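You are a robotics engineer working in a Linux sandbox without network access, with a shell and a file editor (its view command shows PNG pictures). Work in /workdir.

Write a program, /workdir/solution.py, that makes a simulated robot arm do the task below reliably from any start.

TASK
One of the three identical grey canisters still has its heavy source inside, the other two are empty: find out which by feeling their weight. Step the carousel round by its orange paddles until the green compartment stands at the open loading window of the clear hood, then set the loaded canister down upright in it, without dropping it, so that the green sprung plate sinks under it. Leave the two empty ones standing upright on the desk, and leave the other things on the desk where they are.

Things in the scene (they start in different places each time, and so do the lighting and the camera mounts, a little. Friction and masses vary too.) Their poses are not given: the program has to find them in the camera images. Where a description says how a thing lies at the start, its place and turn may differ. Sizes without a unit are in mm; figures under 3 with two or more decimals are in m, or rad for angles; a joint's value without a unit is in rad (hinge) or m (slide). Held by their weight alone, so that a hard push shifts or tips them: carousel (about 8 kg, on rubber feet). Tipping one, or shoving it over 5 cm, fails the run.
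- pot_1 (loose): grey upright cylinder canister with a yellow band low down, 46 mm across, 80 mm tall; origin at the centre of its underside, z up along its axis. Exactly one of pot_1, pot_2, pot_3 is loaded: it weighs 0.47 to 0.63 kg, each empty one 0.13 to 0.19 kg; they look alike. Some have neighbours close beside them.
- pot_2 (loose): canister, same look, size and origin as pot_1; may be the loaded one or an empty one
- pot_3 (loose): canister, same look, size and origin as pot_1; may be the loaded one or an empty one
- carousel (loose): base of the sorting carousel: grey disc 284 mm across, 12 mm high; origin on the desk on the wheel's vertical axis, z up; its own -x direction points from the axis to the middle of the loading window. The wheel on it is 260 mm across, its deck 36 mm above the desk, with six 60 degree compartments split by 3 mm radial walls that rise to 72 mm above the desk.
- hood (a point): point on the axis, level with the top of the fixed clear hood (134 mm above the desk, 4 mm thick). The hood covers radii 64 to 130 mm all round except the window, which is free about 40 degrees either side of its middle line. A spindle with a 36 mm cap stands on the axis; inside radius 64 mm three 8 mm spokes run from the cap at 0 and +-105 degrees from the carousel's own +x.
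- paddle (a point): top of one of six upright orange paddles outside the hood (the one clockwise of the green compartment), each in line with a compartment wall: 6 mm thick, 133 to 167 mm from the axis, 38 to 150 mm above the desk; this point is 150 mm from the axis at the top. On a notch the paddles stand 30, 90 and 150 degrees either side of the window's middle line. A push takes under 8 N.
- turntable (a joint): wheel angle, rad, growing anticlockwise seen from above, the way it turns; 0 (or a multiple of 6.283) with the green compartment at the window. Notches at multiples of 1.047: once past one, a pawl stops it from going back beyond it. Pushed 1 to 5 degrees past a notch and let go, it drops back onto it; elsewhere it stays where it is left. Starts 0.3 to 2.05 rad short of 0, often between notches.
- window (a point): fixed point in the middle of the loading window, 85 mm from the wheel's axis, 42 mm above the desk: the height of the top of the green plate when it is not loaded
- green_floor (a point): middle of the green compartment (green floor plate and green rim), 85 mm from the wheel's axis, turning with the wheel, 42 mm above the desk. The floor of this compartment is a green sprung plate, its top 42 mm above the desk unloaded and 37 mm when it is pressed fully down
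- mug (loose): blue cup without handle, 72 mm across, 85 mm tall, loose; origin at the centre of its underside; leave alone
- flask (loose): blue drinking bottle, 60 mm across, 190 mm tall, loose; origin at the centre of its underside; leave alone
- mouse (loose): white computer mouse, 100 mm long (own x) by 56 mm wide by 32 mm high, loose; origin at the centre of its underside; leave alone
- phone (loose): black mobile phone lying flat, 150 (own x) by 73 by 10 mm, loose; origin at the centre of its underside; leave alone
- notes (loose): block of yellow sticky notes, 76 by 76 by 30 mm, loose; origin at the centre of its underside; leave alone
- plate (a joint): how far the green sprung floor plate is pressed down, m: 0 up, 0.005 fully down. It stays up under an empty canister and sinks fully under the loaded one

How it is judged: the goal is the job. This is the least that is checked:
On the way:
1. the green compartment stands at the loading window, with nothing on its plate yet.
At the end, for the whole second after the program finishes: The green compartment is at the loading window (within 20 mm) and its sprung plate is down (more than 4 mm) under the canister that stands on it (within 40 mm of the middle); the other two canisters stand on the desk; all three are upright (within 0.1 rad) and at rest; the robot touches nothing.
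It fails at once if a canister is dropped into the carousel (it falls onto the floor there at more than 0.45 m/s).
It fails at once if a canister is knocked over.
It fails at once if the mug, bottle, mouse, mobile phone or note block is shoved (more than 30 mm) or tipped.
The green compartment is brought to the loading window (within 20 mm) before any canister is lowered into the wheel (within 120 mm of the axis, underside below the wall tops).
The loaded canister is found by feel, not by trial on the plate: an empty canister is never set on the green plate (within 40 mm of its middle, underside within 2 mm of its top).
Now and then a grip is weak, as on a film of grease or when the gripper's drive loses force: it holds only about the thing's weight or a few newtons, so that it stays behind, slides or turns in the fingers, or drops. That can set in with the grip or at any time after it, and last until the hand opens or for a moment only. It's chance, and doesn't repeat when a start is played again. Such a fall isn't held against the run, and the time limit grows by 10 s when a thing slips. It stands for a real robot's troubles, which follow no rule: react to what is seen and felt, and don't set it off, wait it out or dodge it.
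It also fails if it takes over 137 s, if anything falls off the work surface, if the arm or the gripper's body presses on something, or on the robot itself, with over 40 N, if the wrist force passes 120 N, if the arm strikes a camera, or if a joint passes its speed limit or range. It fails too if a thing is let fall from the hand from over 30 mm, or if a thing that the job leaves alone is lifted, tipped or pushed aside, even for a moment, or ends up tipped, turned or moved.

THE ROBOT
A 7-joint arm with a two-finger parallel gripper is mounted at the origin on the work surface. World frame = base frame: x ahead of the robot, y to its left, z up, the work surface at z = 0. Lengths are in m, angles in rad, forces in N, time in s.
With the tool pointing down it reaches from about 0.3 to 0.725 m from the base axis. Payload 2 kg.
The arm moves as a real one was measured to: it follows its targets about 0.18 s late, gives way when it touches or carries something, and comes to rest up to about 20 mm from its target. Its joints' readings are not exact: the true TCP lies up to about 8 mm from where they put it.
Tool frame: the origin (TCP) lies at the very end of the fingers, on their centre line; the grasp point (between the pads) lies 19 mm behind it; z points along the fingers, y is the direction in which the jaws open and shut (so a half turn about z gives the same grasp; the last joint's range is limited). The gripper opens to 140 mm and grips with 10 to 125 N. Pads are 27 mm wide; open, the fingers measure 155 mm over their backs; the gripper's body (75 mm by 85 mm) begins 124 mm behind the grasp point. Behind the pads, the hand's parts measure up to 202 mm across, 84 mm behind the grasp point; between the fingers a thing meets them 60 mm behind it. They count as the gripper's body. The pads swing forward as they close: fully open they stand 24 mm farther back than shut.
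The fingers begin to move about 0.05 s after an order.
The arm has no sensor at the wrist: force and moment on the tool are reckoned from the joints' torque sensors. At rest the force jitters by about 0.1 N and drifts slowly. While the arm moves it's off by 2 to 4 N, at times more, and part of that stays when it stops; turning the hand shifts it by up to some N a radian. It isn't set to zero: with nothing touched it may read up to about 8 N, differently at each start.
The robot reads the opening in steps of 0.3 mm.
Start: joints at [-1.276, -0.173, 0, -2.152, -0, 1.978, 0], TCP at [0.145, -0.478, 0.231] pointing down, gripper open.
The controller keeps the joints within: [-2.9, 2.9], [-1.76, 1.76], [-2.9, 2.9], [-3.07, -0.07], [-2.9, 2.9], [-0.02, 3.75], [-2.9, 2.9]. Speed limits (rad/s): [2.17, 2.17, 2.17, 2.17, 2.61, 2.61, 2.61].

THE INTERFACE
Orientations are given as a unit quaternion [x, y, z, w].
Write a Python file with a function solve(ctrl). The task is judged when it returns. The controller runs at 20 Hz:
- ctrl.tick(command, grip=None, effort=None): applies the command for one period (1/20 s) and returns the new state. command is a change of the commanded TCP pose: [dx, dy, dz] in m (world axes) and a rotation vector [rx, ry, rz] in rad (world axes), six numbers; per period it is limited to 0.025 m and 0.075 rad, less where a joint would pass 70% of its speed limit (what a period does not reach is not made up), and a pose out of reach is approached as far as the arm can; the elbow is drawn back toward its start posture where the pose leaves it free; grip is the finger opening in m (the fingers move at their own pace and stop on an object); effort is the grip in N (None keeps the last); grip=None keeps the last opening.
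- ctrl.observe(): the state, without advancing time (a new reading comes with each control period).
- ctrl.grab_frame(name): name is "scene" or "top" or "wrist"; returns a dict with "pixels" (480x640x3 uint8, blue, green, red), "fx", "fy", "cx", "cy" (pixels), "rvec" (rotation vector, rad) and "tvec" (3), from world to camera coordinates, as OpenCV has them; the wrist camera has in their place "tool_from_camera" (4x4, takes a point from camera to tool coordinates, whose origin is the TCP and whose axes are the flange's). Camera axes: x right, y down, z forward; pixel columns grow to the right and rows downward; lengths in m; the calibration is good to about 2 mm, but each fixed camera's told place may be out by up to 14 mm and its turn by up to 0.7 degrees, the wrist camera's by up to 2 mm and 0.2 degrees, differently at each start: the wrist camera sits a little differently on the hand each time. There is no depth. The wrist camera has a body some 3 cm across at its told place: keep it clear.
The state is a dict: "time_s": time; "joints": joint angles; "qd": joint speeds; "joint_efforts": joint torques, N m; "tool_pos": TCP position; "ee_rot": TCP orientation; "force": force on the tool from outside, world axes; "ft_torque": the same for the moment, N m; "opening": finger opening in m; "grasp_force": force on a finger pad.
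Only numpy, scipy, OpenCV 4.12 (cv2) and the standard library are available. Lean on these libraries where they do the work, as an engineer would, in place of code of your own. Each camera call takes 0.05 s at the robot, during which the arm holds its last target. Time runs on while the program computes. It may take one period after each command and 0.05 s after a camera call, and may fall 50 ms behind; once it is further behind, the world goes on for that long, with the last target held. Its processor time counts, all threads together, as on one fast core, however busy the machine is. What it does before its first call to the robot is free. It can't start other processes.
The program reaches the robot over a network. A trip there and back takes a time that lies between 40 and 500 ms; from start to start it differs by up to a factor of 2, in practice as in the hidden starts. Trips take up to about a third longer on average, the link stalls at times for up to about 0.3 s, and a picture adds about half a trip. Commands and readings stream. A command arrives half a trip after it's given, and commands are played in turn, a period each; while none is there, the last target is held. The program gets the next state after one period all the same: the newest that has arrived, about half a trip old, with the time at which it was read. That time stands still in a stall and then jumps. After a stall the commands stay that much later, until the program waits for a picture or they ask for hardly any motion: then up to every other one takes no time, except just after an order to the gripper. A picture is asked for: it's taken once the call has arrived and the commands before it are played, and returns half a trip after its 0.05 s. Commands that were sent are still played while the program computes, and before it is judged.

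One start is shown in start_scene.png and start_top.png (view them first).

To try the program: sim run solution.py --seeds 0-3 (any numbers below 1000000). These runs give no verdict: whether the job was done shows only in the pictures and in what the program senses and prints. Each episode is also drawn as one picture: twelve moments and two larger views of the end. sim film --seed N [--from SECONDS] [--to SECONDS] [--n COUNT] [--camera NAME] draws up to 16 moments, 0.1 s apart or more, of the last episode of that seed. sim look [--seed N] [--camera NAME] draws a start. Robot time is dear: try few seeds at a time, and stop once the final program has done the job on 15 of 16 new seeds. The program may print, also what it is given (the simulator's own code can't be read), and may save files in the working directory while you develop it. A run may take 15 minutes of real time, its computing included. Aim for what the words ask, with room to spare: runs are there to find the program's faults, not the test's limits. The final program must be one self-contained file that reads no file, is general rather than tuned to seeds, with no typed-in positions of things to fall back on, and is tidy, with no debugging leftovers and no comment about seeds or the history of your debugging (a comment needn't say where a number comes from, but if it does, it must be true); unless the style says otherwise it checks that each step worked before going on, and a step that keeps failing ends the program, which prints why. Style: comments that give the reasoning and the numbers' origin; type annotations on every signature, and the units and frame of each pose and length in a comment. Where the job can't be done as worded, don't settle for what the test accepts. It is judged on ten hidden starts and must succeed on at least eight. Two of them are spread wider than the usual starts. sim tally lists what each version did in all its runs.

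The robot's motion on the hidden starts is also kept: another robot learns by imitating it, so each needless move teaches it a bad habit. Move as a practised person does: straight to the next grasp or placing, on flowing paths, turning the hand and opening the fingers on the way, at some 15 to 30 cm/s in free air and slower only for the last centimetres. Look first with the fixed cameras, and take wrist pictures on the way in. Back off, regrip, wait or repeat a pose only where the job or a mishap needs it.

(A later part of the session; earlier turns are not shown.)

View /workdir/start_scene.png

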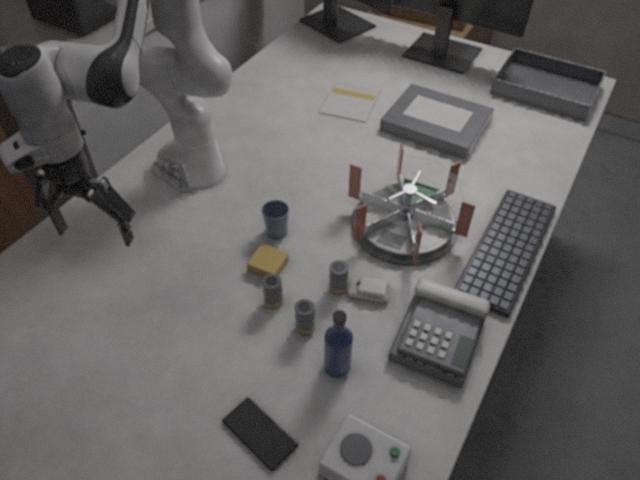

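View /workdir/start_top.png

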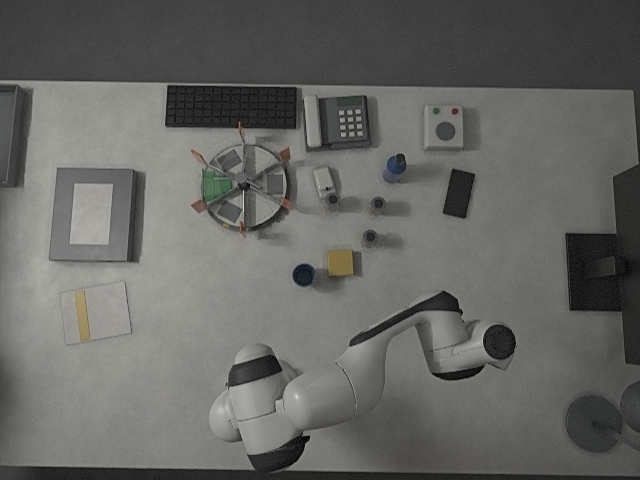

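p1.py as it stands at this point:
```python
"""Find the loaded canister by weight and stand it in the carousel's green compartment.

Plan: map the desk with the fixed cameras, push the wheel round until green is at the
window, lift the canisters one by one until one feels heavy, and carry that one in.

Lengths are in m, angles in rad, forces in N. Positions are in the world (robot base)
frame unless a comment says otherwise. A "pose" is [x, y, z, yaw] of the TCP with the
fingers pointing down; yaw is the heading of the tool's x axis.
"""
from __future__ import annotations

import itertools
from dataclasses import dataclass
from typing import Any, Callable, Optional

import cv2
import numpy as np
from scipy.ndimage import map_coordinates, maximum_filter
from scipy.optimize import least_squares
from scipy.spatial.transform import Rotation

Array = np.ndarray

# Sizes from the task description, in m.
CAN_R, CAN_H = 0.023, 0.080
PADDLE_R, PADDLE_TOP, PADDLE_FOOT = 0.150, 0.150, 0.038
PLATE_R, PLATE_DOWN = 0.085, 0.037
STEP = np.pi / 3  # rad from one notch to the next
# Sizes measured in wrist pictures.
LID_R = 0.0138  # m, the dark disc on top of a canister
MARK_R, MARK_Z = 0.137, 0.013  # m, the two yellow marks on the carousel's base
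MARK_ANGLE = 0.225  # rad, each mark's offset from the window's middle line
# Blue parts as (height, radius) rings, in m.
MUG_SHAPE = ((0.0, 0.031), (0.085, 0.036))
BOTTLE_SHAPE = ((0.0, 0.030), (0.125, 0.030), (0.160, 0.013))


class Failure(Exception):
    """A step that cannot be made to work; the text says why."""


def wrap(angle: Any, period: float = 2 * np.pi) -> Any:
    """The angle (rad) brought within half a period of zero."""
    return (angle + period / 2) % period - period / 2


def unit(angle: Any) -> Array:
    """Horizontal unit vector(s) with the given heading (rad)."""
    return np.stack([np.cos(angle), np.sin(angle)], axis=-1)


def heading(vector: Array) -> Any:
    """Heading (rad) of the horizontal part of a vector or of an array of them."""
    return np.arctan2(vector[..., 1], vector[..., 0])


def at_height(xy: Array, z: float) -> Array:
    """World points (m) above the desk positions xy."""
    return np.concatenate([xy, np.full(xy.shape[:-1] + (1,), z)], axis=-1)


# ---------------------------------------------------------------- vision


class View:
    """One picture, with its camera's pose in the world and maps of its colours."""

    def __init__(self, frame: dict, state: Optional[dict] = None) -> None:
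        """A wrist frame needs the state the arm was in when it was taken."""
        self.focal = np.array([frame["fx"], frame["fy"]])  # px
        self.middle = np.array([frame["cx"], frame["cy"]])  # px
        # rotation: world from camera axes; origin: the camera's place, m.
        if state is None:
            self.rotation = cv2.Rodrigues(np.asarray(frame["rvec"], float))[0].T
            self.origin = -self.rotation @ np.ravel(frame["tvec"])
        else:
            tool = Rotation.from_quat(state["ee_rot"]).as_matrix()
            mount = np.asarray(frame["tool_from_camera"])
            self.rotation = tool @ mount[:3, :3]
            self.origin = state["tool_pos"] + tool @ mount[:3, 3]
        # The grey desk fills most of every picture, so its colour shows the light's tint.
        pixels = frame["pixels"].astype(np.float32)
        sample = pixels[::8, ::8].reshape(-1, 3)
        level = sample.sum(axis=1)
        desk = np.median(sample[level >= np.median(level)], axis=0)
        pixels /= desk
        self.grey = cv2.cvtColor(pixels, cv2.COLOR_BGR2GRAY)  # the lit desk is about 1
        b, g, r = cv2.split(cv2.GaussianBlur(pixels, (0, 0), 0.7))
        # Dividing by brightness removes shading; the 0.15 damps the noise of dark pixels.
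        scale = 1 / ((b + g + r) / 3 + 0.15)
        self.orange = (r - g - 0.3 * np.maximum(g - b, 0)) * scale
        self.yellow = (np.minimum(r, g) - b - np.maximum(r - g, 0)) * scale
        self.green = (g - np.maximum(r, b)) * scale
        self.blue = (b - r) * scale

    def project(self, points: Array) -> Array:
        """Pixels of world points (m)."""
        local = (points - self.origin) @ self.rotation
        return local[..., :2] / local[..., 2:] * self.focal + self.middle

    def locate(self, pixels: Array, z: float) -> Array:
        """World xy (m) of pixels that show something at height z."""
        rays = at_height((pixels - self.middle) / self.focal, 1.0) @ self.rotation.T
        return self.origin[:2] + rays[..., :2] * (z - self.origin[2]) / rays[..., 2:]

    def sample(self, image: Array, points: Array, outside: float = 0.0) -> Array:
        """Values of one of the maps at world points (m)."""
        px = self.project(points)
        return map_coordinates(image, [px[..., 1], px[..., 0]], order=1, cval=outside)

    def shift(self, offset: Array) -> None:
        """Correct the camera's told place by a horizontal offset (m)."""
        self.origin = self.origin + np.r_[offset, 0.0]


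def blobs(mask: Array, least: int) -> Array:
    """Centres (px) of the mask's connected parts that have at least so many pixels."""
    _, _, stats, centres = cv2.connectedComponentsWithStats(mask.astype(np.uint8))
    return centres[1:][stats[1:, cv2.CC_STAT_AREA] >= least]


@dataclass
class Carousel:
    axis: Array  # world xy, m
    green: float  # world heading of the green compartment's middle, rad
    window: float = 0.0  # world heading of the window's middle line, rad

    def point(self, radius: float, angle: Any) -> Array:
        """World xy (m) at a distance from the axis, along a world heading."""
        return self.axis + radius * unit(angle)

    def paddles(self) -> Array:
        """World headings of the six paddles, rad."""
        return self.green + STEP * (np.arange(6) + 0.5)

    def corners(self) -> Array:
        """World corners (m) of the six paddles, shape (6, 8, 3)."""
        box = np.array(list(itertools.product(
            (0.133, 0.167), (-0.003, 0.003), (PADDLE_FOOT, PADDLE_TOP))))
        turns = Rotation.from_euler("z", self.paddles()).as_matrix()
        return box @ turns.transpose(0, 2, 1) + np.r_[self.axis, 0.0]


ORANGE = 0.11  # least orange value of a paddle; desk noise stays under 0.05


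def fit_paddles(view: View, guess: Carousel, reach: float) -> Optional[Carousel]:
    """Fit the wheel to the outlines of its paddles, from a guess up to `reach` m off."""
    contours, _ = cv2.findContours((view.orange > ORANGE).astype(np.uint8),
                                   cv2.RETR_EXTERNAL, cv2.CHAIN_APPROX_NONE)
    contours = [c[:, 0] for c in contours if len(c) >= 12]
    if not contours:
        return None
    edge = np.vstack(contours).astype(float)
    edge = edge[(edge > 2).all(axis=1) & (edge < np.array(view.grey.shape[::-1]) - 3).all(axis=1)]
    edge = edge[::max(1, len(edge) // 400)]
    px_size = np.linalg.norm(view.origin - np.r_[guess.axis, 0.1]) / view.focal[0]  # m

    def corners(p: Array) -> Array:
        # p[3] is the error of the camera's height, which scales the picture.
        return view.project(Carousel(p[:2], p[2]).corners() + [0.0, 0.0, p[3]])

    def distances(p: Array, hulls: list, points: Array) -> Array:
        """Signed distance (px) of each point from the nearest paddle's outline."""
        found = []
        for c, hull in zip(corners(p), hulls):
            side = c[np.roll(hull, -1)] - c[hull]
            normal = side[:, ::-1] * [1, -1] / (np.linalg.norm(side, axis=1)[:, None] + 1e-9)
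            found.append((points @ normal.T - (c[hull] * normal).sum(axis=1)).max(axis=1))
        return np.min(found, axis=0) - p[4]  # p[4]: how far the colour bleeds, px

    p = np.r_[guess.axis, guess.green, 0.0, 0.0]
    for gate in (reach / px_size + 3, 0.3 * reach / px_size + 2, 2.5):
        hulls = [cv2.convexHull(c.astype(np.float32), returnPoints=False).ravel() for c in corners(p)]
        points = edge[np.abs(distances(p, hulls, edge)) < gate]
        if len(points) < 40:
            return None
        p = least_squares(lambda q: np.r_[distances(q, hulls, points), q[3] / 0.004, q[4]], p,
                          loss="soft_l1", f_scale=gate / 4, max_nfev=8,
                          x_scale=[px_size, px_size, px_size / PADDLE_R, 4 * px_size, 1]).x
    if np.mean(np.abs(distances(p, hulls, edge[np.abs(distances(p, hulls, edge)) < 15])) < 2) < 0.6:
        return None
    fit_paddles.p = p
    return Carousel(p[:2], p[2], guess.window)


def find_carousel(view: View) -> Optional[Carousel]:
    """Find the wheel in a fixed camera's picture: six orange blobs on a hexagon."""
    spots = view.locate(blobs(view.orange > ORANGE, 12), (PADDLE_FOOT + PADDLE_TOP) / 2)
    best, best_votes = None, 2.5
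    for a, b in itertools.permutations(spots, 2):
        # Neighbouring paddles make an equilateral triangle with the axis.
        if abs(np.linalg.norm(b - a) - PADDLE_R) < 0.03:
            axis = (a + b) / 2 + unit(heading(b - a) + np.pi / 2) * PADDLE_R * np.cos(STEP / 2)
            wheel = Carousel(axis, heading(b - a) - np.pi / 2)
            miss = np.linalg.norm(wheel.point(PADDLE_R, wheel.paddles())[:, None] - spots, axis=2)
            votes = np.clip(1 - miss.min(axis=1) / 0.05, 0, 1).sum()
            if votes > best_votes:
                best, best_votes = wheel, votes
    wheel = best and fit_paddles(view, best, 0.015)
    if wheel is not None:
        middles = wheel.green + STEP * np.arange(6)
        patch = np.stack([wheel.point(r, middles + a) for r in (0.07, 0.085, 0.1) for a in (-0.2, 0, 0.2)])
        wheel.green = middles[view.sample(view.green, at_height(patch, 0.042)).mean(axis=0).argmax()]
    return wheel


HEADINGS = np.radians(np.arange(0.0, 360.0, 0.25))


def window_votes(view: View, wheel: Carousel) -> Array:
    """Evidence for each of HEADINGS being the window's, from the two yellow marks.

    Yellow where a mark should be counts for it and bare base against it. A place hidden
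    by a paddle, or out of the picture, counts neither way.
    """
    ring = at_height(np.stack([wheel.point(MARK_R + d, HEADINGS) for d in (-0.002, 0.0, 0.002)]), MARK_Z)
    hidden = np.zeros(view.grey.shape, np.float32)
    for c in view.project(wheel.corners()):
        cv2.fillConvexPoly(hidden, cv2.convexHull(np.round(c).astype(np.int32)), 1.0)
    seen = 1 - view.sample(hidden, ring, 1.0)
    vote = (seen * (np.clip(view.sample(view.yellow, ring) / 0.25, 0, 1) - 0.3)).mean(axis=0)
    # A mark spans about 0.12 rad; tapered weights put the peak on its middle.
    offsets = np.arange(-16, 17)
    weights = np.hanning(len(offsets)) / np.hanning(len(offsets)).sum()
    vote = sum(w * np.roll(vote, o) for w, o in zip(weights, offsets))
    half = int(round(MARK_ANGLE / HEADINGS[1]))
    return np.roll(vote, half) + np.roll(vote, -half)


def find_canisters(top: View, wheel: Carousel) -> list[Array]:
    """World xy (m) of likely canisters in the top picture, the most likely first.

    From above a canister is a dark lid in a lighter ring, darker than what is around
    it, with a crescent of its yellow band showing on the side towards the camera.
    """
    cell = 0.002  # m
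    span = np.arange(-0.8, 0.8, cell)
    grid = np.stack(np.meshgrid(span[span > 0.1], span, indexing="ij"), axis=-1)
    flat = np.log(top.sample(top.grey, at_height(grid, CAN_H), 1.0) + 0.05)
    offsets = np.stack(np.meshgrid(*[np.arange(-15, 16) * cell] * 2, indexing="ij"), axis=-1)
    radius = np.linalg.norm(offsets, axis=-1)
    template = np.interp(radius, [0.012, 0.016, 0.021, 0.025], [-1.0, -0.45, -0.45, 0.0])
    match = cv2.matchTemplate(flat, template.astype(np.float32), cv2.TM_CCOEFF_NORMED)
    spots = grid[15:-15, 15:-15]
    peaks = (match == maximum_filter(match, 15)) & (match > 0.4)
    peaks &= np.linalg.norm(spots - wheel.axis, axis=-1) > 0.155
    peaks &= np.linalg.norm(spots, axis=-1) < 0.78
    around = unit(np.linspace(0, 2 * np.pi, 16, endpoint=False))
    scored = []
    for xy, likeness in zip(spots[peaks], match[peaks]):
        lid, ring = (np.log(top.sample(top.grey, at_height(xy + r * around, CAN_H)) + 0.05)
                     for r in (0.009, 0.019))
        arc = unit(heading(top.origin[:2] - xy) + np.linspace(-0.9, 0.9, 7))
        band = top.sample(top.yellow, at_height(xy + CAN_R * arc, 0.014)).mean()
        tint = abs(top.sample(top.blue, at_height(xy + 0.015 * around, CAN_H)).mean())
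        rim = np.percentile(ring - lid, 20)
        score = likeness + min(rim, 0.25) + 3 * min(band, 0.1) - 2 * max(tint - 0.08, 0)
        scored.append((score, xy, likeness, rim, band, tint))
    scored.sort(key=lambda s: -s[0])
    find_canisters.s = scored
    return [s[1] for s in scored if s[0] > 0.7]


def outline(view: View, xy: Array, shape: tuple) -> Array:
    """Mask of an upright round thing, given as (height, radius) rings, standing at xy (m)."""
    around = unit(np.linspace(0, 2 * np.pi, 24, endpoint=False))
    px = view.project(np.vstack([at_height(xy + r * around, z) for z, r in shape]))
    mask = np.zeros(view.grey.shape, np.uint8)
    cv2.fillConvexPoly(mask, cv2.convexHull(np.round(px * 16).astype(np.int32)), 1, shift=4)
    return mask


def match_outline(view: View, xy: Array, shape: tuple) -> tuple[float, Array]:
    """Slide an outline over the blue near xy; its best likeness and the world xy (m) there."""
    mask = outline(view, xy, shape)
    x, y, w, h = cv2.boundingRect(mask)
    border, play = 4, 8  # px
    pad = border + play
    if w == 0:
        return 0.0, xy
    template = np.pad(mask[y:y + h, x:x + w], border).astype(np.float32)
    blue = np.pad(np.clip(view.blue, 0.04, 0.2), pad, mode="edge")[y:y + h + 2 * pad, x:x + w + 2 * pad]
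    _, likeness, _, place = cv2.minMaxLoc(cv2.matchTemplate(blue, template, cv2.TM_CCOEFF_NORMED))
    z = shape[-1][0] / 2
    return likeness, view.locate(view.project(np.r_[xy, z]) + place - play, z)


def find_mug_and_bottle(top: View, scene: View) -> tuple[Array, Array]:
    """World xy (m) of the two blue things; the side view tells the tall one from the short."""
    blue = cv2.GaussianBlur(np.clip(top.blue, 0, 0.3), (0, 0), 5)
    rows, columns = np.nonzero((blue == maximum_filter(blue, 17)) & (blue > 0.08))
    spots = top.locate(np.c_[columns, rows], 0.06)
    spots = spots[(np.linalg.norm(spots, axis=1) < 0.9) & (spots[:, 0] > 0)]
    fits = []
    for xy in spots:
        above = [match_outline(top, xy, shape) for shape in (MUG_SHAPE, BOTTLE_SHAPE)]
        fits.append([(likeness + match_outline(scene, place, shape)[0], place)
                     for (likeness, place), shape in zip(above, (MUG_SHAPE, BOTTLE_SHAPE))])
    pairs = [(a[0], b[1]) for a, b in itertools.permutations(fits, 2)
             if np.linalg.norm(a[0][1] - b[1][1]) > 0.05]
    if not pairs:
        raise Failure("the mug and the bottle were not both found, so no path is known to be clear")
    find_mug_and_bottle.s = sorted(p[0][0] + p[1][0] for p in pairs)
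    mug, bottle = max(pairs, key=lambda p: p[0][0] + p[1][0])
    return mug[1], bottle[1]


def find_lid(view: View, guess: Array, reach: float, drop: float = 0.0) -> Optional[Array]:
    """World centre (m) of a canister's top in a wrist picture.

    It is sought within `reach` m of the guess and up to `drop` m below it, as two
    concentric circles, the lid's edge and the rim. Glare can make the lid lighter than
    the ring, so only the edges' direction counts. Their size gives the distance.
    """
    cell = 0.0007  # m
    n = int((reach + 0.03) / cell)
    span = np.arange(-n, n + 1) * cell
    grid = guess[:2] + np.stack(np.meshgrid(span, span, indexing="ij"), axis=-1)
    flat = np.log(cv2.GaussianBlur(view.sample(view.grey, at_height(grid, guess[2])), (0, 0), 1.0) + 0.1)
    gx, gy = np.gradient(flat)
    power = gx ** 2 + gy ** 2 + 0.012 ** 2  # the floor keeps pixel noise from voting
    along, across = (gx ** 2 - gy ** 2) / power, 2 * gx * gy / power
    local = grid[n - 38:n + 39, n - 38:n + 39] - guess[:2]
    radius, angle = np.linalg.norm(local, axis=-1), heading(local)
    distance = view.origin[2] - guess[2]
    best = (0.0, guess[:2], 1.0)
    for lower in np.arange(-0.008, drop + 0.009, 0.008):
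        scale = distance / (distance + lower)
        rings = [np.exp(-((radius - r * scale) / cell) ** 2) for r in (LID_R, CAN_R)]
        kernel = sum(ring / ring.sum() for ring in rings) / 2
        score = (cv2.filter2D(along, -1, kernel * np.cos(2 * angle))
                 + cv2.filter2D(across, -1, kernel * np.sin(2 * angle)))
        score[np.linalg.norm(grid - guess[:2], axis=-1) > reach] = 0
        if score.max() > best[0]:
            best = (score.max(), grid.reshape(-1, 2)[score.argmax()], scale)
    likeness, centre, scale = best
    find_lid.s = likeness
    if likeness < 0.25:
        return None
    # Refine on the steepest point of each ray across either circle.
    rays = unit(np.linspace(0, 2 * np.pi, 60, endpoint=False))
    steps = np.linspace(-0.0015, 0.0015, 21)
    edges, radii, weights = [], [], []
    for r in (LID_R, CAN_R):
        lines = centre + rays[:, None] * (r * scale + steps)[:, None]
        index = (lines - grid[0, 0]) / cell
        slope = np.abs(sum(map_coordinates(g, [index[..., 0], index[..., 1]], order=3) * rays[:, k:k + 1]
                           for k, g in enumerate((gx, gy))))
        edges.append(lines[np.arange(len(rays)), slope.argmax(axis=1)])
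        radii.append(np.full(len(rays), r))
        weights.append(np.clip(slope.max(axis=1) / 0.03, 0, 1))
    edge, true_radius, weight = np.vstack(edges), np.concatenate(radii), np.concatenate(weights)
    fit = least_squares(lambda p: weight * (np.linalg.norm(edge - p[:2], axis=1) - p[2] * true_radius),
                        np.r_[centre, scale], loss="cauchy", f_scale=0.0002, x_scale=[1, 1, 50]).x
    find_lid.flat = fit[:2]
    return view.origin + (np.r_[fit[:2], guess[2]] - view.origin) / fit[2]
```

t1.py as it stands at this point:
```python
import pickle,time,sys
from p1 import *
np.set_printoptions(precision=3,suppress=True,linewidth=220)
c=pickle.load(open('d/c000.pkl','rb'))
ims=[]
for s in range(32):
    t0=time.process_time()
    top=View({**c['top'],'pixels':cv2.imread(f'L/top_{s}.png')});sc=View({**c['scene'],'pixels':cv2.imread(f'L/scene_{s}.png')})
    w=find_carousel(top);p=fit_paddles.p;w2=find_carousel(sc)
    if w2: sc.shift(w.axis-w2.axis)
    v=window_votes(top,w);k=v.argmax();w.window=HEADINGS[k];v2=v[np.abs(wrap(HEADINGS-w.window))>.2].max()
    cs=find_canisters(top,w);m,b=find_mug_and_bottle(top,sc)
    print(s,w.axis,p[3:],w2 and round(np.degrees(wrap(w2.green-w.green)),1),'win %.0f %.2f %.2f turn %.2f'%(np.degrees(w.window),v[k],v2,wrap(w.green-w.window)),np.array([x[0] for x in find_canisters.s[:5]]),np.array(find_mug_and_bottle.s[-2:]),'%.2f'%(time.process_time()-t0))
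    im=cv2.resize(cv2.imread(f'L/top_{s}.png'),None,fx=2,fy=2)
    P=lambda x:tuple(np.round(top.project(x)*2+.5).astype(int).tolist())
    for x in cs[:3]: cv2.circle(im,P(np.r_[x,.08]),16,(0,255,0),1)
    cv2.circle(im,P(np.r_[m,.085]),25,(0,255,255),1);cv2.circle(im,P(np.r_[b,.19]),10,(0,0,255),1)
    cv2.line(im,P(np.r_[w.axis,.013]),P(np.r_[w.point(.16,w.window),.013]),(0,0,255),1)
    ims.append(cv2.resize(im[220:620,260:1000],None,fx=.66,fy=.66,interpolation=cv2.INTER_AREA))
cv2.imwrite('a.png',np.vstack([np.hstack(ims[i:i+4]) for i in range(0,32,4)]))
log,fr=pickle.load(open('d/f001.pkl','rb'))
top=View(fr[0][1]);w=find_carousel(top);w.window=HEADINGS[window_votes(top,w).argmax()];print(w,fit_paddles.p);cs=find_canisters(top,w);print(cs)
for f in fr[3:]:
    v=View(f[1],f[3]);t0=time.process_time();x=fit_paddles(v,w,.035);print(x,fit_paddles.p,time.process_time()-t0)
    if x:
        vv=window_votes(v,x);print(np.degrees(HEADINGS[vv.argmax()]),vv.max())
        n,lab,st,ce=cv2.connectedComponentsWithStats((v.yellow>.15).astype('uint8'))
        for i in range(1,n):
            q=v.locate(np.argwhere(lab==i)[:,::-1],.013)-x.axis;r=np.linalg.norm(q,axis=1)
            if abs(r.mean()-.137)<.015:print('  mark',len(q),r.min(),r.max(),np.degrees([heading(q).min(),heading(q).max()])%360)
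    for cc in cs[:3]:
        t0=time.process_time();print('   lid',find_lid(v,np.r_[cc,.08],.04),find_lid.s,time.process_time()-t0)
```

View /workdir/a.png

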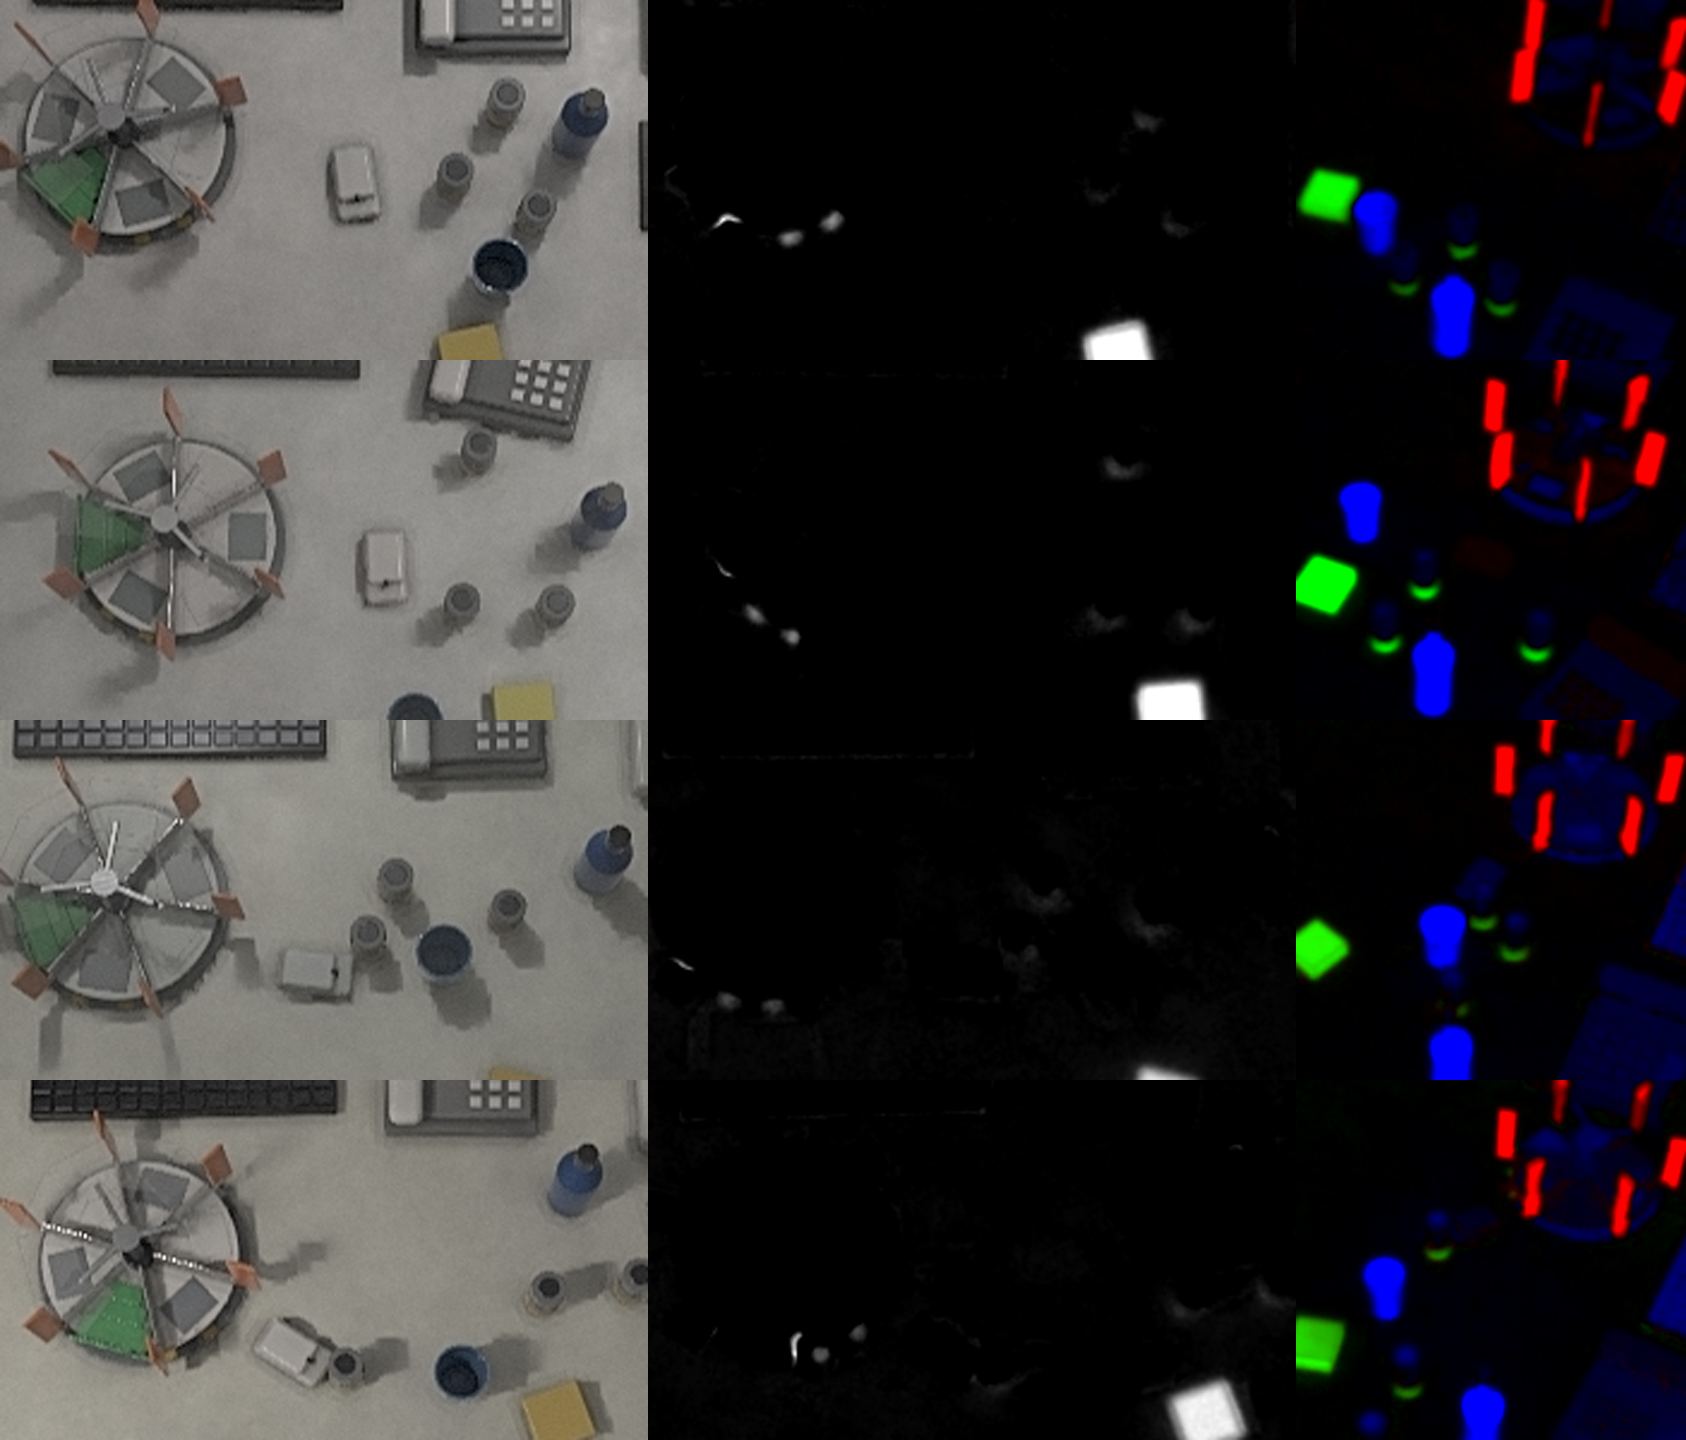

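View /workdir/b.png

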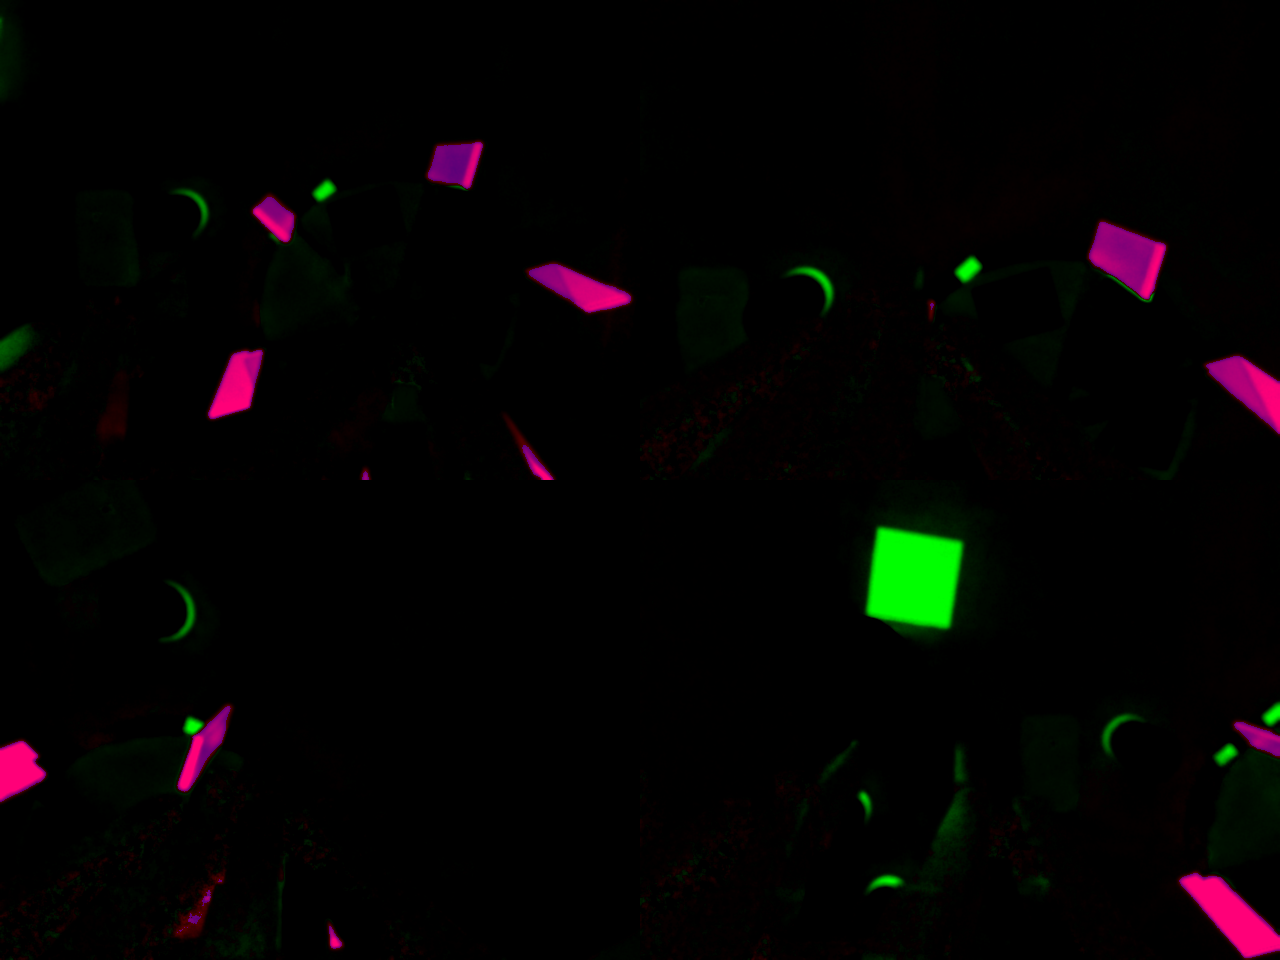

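```bash
cd /workdir; cat > ed.py <<'E'
import re
def swap(path,start,end,new):
    s=open(path).read();a=s.index(start);b=s.index(end,a) if end else len(s);open(path,'w').write(s[:a]+new+s[b:])
def rep(path,a,b):
    s=open(path).read();assert s.count(a)==1,(s.count(a),a);open(path,'w').write(s.replace(a,b))
E
cat > e1.py <<'E'
from ed import *
f='p1.py'
rep(f,"(np.minimum(r, g) - b - np.maximum(r - g, 0)) * scale","(np.minimum(r, g) - b - 0.6 * np.abs(r - g)) * scale")
swap(f,'def blobs','@dataclass','''def desk_grid(cell: float) -> Array:
    """World xy (m) of a grid over the part of the desk in front of the arm."""
    return np.stack(np.meshgrid(np.arange(0.1, 0.95, cell), np.arange(-0.8, 0.8, cell),
                                indexing="ij"), axis=-1)


''')
swap(f,'def find_carousel','    if wheel is not None:','''def find_carousel(view: View) -> Optional[Carousel]:
    """Find the wheel in a fixed camera's picture: six orange uprights on a hexagon."""
    cell = 0.005  # m
    grid = desk_grid(cell)
    mask = cv2.GaussianBlur((view.orange > ORANGE).astype(np.float32), (0, 0), 1.5)
    upright = np.mean([view.sample(mask, at_height(grid, z)) for z in (0.06, 0.095, 0.13)], axis=0)
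    best = (0.0, Carousel(grid[0, 0], 0.0))
    for green in np.linspace(0, STEP, 20, endpoint=False):
        shifts = np.round(PADDLE_R * unit(green + STEP * (np.arange(6) + 0.5)) / cell).astype(int)
        score = sum(np.roll(upright, -shift, axis=(0, 1)) for shift in shifts)
        if score.max() > best[0]:
            best = (score.max(), Carousel(grid.reshape(-1, 2)[score.argmax()], green))
    wheel = fit_paddles(view, best[1], 0.012)
''')
rep(f,"    seen = 1 - view.sample(hidden, ring, 1.0)\n","    seen = 1 - view.sample(cv2.dilate(hidden, np.ones((3, 3))), ring, 1.0)\n")
rep(f,"np.clip(view.sample(view.yellow, ring) / 0.25, 0, 1) - 0.3","np.clip(view.sample(view.yellow, ring) / 0.12, 0, 1) - 0.3")
rep(f,"MARK_R, MARK_Z = 0.137","MARK_R, MARK_Z = 0.135")
swap(f,'def find_canisters','def outline','''def find_canisters(top: View, scene: View, wheel: Carousel) -> list[Array]:
    """World xy (m) of likely canisters, the most likely first.

    From above a canister shows two concentric edges, both lighter outwards: the lid's and
    the rim's. Its yellow band shows on the side towards either camera, unless hidden.
    """
    cell = 0.0015  # m
    grid = desk_grid(cell)
    gx, gy = np.gradient(np.log(top.sample(top.grey, at_height(grid, CAN_H), 1.0) + 0.05))
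    size = np.sqrt(gx ** 2 + gy ** 2 + 0.02 ** 2)  # the floor keeps pixel noise from voting
    local = grid[:37, :37] - grid[18, 18]
    radius, outward = np.linalg.norm(local, axis=-1), unit(heading(local))
    circles = []
    for r in (LID_R, CAN_R):
        ring = np.exp(-((radius - r) / cell) ** 2)
        circles.append(sum(cv2.filter2D(g / size, -1, outward[..., k] * ring / ring.sum())
                           for k, g in enumerate((gx, gy))))
    match = np.sqrt(np.maximum(circles[0], 0) * np.maximum(circles[1], 0))
    peaks = (match == maximum_filter(match, 21)) & (match > 0.25)
    peaks &= np.linalg.norm(grid - wheel.axis, axis=-1) > 0.155
    peaks &= np.linalg.norm(grid, axis=-1) < 0.78
    around = unit(np.linspace(0, 2 * np.pi, 16, endpoint=False))

    def band(view: View, xy: Array, play: float) -> float:
        """How much yellower the band's place is than the wall above it and the desk beyond."""
        arc = unit(heading(view.origin[:2] - xy) + np.linspace(-0.9, 0.9, 7))
        places = xy + play * np.vstack([[0, 0], around[::2] / 2, around])[:, None]
        on, above, beyond = (view.sample(view.yellow, at_height(places + r * arc, z)).mean(axis=1)
                             for r, z in ((CAN_R, 0.012), (CAN_R, 0.055), (CAN_R + 0.018, 0.0)))
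        return float((on - np.maximum(above, beyond)).max())

    scored = []
    for xy, likeness in zip(grid[peaks], match[peaks]):
        tint = top.sample(top.blue, at_height(xy + 0.019 * around, CAN_H)).mean()
        b1, b2 = band(top, xy, 0.002), band(scene, xy, 0.015)
        score = likeness + 4 * np.clip(b1, 0, 0.05) + 3 * np.clip(b2, 0, 0.08) - 2 * max(abs(tint) - 0.1, 0)
        scored.append((score, xy, likeness, b1, b2, tint))
    scored.sort(key=lambda s: -s[0])
    find_canisters.s = scored
    return [s[1] for s in scored if s[0] > 0.5]


''')
rep('t1.py','find_canisters(top,w);m','find_canisters(top,sc,w);m')
rep('t1.py','cs=find_canisters(top,w);print','sc=View(fr[1][1]);sc.shift(w.axis-find_carousel(sc).axis);cs=find_canisters(top,sc,w);print')
rep('t1.py',"    im=cv2.resize(cv2.imread","    print('      ',[np.array(x[2:]).round(2).tolist() for x in find_canisters.s[2:4]])\n    im=cv2.resize(cv2.imread")
open('t1.py','a').write('''
o=[]
w=fit_paddles(View(fr[4][1],fr[4][3]),w,.035)
for f in fr[4:8]:
    v=View(f[1],f[3]);x=fit_paddles(v,w,.01);print(x,fit_paddles.p);im=cv2.resize(f[1]['pixels'],None,fx=2,fy=2)
    for cc in v.project((x or w).corners()+[0,0,fit_paddles.p[3] if x else 0]): cv2.polylines(im,[cv2.convexHull(np.round(cc*2+.5).astype('int32'))],True,(255,0,0))
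    o.append(im[240:860])
cv2.imwrite('b.png',np.vstack(o[:3]))
''')
E
python3 e1.py; OMP_NUM_THREADS=1 python3 t1.py
```

View /workdir/b.png

```text
0 [0.581 0.214] [ 0.003 -1.024] 0.0 win 160 0.70 0.40 turn -0.62 [1.267 1.082 1.043 0.532 0.482] [3.083 3.248] 0.45
       [[0.84, 0.06, -0.19, 0.04], [0.53, -0.0, -0.0, 0.02]]
1 [0.582 0.2  ] [-0.011 -0.904] 0.0 win 226 1.39 0.40 turn -1.53 [1.231 1.214 1.203 0.63  0.603] [3.122 3.325] 0.36
       [[0.77, 0.05, 0.17, 0.03], [0.61, -0.01, 0.02, 0.12]]
2 [0.61  0.196] [-0.003 -1.295] 1.9 win 174 1.38 0.68 turn -1.04 [1.115 0.871 0.835 0.746 0.64 ] [3.059 3.295] 0.35
       [[0.79, 0.01, -0.05, 0.01], [0.51, -0.02, 0.12, -0.09]]
3 [0.6   0.127] [-0.005 -1.342] 1.3 win 187 1.36 0.58 turn -1.89 [0.977 0.835 0.783 0.517 0.513] [3.103 3.325] 0.40
       [[0.67, 0.03, -0.12, 0.04], [0.51, -0.0, 0.0, 0.03]]
4 [0.614 0.128] [-0.008 -0.824] 0.7 win 191 1.39 0.70 turn -1.05 [1.272 1.23  1.199 0.567 0.532] [3.068 3.14 ] 0.38
       [[0.89, 0.02, 0.09, 0.03], [0.46, -0.0, 0.03, 0.09]]
5 [0.573 0.217] [-0.007 -0.925] -0.0 win 196 1.28 0.60 turn -1.05 [1.215 1.112 0.914 0.565 0.551] [3.13  3.393] 0.36
       [[0.8, 0.03, -0.06, 0.02], [0.56, -0.0, 0.0, 0.01]]
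6 [0.623 0.101] [-0.001 -1.208] 1.2 win 186 0.80 0.40 turn -0.36 [1.117 1.105 0.983 0.61  0.512] [2.844 2.957] 0.33
       [[0.88, 0.03, -0.16, 0.02], [0.42, -0.01, 0.06, -0.0]]
7 [0.575 0.17 ] [-0.006 -1.137] -115.8 win 160 0.69 0.38 turn -1.54 [1.106 0.971 0.616 0.562 0.549] [2.278 2.581] 0.34
       [[0.4, -0.03, 0.07, 0.02], [0.41, -0.0, 0.05, 0.01]]
8 [0.576 0.177] [-0.001 -0.859] 0.7 win 220 0.96 0.40 turn -0.49 [1.146 1.126 0.864 0.539 0.469] [3.018 3.199] 0.36
       [[0.71, 0.04, -0.11, 0.04], [0.5, -0.0, 0.01, 0.0]]
9 [0.598 0.21 ] [-0.026 -0.85 ] -0.0 win 210 0.22 -0.00 turn -0.82 [1.134 1.09  0.848 0.541 0.528] [3.143 3.346] 0.37
       [[0.54, 0.02, 0.09, 0.03], [0.5, 0.0, 0.01, 0.01]]
10 [0.631 0.084] [-0.003 -1.027] 3.1 win 157 1.29 0.70 turn -1.13 [1.222 1.063 1.035 0.551 0.517] [3.018 3.041] 0.36
       [[0.73, 0.02, 0.11, 0.02], [0.55, -0.0, 0.0, 0.02]]
11 [0.552 0.069] [-0.025 -0.712] 59.3 win 152 1.18 0.69 turn -1.89 [1.316 1.231 1.16  0.677 0.658] [3.113 3.301] 0.38
       [[0.84, 0.02, 0.15, 0.03], [0.44, -0.01, 0.11, -0.02]]
12 [0.609 0.209] [ 0.    -0.863] -0.0 win 184 1.38 0.40 turn -1.44 [1.147 1.138 1.101 0.647 0.583] [3.132 3.411] 0.35
       [[0.79, 0.02, 0.16, 0.03], [0.41, -0.01, 0.14, 0.01]]
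13 [0.526 0.112] [-0.002 -1.694] -1.0 win 214 1.08 0.61 turn -1.20 [1.189 1.102 1.059 0.547 0.537] [2.943 3.17 ] 0.38
       [[0.78, 0.01, 0.12, 0.0], [0.54, 0.0, 0.0, -0.0]]
14 [0.645 0.225] [ 0.    -0.987] 0.9 win 202 1.36 0.68 turn -1.15 [0.98  0.947 0.708 0.655 0.582] [2.998 3.184] 0.34
       [[0.57, 0.0, 0.04, 0.06], [0.38, 0.01, 0.08, 0.02]]
15 [0.592 0.16 ] [-0.008 -1.226] 1.4 win 150 0.98 0.50 turn -1.06 [0.951 0.899 0.772 0.644 0.596] [2.98  3.238] 0.35
       [[0.56, 0.0, 0.07, 0.04], [0.34, 0.02, 0.16, 0.02]]
16 [0.51  0.081] [-0.019 -0.429] 0.7 win 195 1.38 0.69 turn -1.07 [1.116 0.979 0.969 0.661 0.616] [3.242 3.434] 0.35
       [[0.62, 0.03, 0.16, 0.03], [0.43, -0.0, 0.08, -0.0]]
17 [0.616 0.137] [ 0.001 -1.372] 1.3 win 193 1.18 0.41 turn -0.83 [1.217 1.188 1.171 0.579 0.554] [2.951 3.114] 0.35
       [[0.84, 0.02, 0.11, 0.01], [0.57, 0.0, 0.0, -0.0]]
18 [0.593 0.146] [-0.011 -1.203] 1.1 win 190 1.28 0.43 turn -1.87 [1.152 1.081 1.001 0.654 0.609] [2.94  3.099] 0.37
       [[0.68, 0.04, 0.05, 0.04], [0.45, -0.0, 0.07, 0.01]]
19 [0.505 0.259] [-0.006 -1.009] -1.4 win 161 0.62 0.32 turn -1.53 [1.125 1.02  0.841 0.627 0.623] [3.008 3.32 ] 0.39
       [[0.6, 0.0, 0.12, 0.02], [0.39, -0.0, 0.12, -0.01]]
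20 [0.611 0.141] [ 0.001 -1.128] 2.4 win 168 1.21 0.37 turn -1.50 [1.215 1.143 1.114 0.477 0.46 ] [3.163 3.253] 0.36
       [[0.77, 0.02, 0.11, 0.03], [0.47, 0.0, 0.0, 0.03]]
21 [0.584 0.231] [ 0.007 -1.745] 1.9 win 170 0.48 0.26 turn -1.03 [0.93  0.88  0.856 0.611 0.572] [3.094 3.331] 0.35
       [[0.71, 0.01, 0.03, 0.02], [0.61, -0.0, 0.0, 0.02]]
22 [0.565 0.167] [-0.    -1.326] -0.5 win 212 1.31 0.46 turn -1.24 [1.157 1.086 1.018 0.585 0.556] [2.982 3.069] 0.35
       [[0.73, 0.02, 0.07, 0.03], [0.48, -0.02, 0.03, -0.01]]
23 [0.618 0.193] [-0.011 -0.899] -1.2 win 227 0.72 0.40 turn -1.75 [0.967 0.934 0.88  0.735 0.718] [3.102 3.295] 0.53
       [[0.6, 0.01, 0.12, 0.03], [0.51, -0.0, 0.08, -0.01]]
24 [0.565 0.218] [-0.001 -0.917] 1.1 win 184 1.35 0.68 turn -1.04 [1.112 1.034 0.912 0.598 0.559] [3.047 3.272] 0.51
       [[0.63, 0.01, 0.15, 0.03], [0.38, -0.0, 0.07, 0.1]]
25 [0.598 0.155] [-0.02  -1.116] -123.6 win 170 0.86 0.45 turn -2.13 [0.946 0.694 0.686 0.667 0.652] [2.733 2.874] 0.52
       [[0.45, -0.0, 0.12, 0.0], [0.64, 0.01, -0.02, 0.02]]
26 [0.62  0.233] [-0.002 -1.084] 2.1 win 203 0.79 0.40 turn -0.59 [1.231 1.185 1.183 0.607 0.508] [2.98  3.104] 0.48
       [[0.87, 0.02, 0.17, 0.01], [0.6, 0.0, 0.0, -0.0]]
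27 [0.563 0.159] [-0.003 -0.868] -0.6 win 210 1.30 0.37 turn -0.42 [1.088 1.04  0.727 0.704 0.703] [3.052 3.312] 0.41
       [[0.49, -0.14, 0.11, -0.0], [0.47, -0.04, 0.08, 0.01]]
28 [0.551 0.175] [-0.022 -0.779] 121.3 win 207 0.40 -0.06 turn -0.82 [1.041 0.863 0.853 0.708 0.606] [3.16  3.343] 0.44
       [[0.67, 0.02, 0.04, 0.03], [0.55, -0.03, 0.05, 0.06]]
29 [0.532 0.141] [-0.002 -1.032] -2.4 win 205 0.77 0.40 turn -1.28 [1.117 0.911 0.788 0.636 0.61 ] [3.045 3.246] 0.43
       [[0.6, 0.02, 0.04, 0.01], [0.4, -0.01, 0.14, -0.01]]
30 [0.544 0.197] [-0.005 -0.954] -1.3 win 197 0.70 0.40 turn -0.68 [1.031 1.015 0.969 0.762 0.678] [3.051 3.365] 0.44
       [[0.63, 0.03, 0.1, 0.01], [0.52, -0.0, 0.15, -0.01]]
31 [0.581 0.115] [-0.011 -0.563] 2.3 win 180 0.62 0.30 turn -1.60 [1.052 1.022 0.963 0.665 0.617] [3.11  3.278] 0.41
       [[0.85, 0.03, -0.15, 0.01], [0.59, 0.0, 0.02, 0.01]]
Carousel(axis=array([0.567, 0.229]), green=np.float64(2.4122263342172707), window=np.float64(3.944444109507185)) [ 0.567  0.229  0.318  0.    -0.892]
[array([ 0.558, -0.266]), array([ 0.658, -0.227]), array([0.48 , 0.016]), array([ 0.364, -0.232]), array([ 0.595, -0.299]), array([ 0.145, -0.539]), array([ 0.372, -0.211]), array([0.351, 0.452])]
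None [ 0.584  0.205  0.323  0.    -1.234] 0.0015647299999983488
   lid [ 0.574 -0.301  0.08 ] 0.80744225 0.026404124000000806
   lid [ 0.693 -0.222  0.071] 0.27053505 0.026656423000000373
   lid [ 0.501 -0.008  0.062] 0.8575029 0.02647860799999968
Carousel(axis=array([0.588, 0.2  ]), green=np.float64(2.3993452060666844), window=np.float64(3.944444109507185)) [ 0.588  0.2    2.399  0.005 -2.065] 0.04610257900000114
226.5 0.7530876258050457
  mark 233 0.12754392151725436 0.1411111644285538 [206.779 215.651]
   lid None 0.0 0.019473509000000888
   lid None 0.060205583 0.019343013999998604
   lid [ 0.5   -0.013  0.078] 0.82252157 0.024415637999998907
None [ 0.588  0.2    2.399  0.005 -2.065] 0.04475363499999929
   lid None 0.0 0.019458736999999005
   lid None 0.0 0.019655296999999905
   lid [ 0.497 -0.009  0.087] 0.44907948 0.024956367999999785
None [ 0.588  0.2    2.399  0.005 -2.065] 0.03140966399999989
   lid None 0.0 0.019335378999999264
   lid None 0.0 0.01910896400000084
   lid [ 0.501 -0.01   0.079] 0.8923213 0.030789793999998594
None [ 0.588  0.2    2.399  0.005 -2.065] 0.03574464200000094
   lid [ 0.588 -0.309  0.054] 0.2800948 0.026564478000000946
   lid None 0.20732857 0.020121896000000916
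   lid [ 0.501 -0.012  0.073] 0.8459271 0.02573960700000022
Carousel(axis=array([0.588, 0.2  ]), green=np.float64(2.399309969248356), window=np.float64(3.944444109507185)) [ 0.588  0.2    2.399  0.005 -2.058]
Carousel(axis=array([0.587, 0.201]), green=np.float64(2.3994337474913854), window=np.float64(3.944444109507185)) [ 0.587  0.201  2.399  0.004 -2.491]
Carousel(axis=array([0.588, 0.202]), green=np.float64(2.4019265256499787), window=np.float64(3.944444109507185)) [ 0.588  0.202  2.402  0.005 -1.938]
Carousel(axis=array([0.588, 0.197]), green=np.float64(2.40590350373817), window=np.float64(3.944444109507185)) [ 0.588  0.197  2.406 -0.001 -0.905]
```

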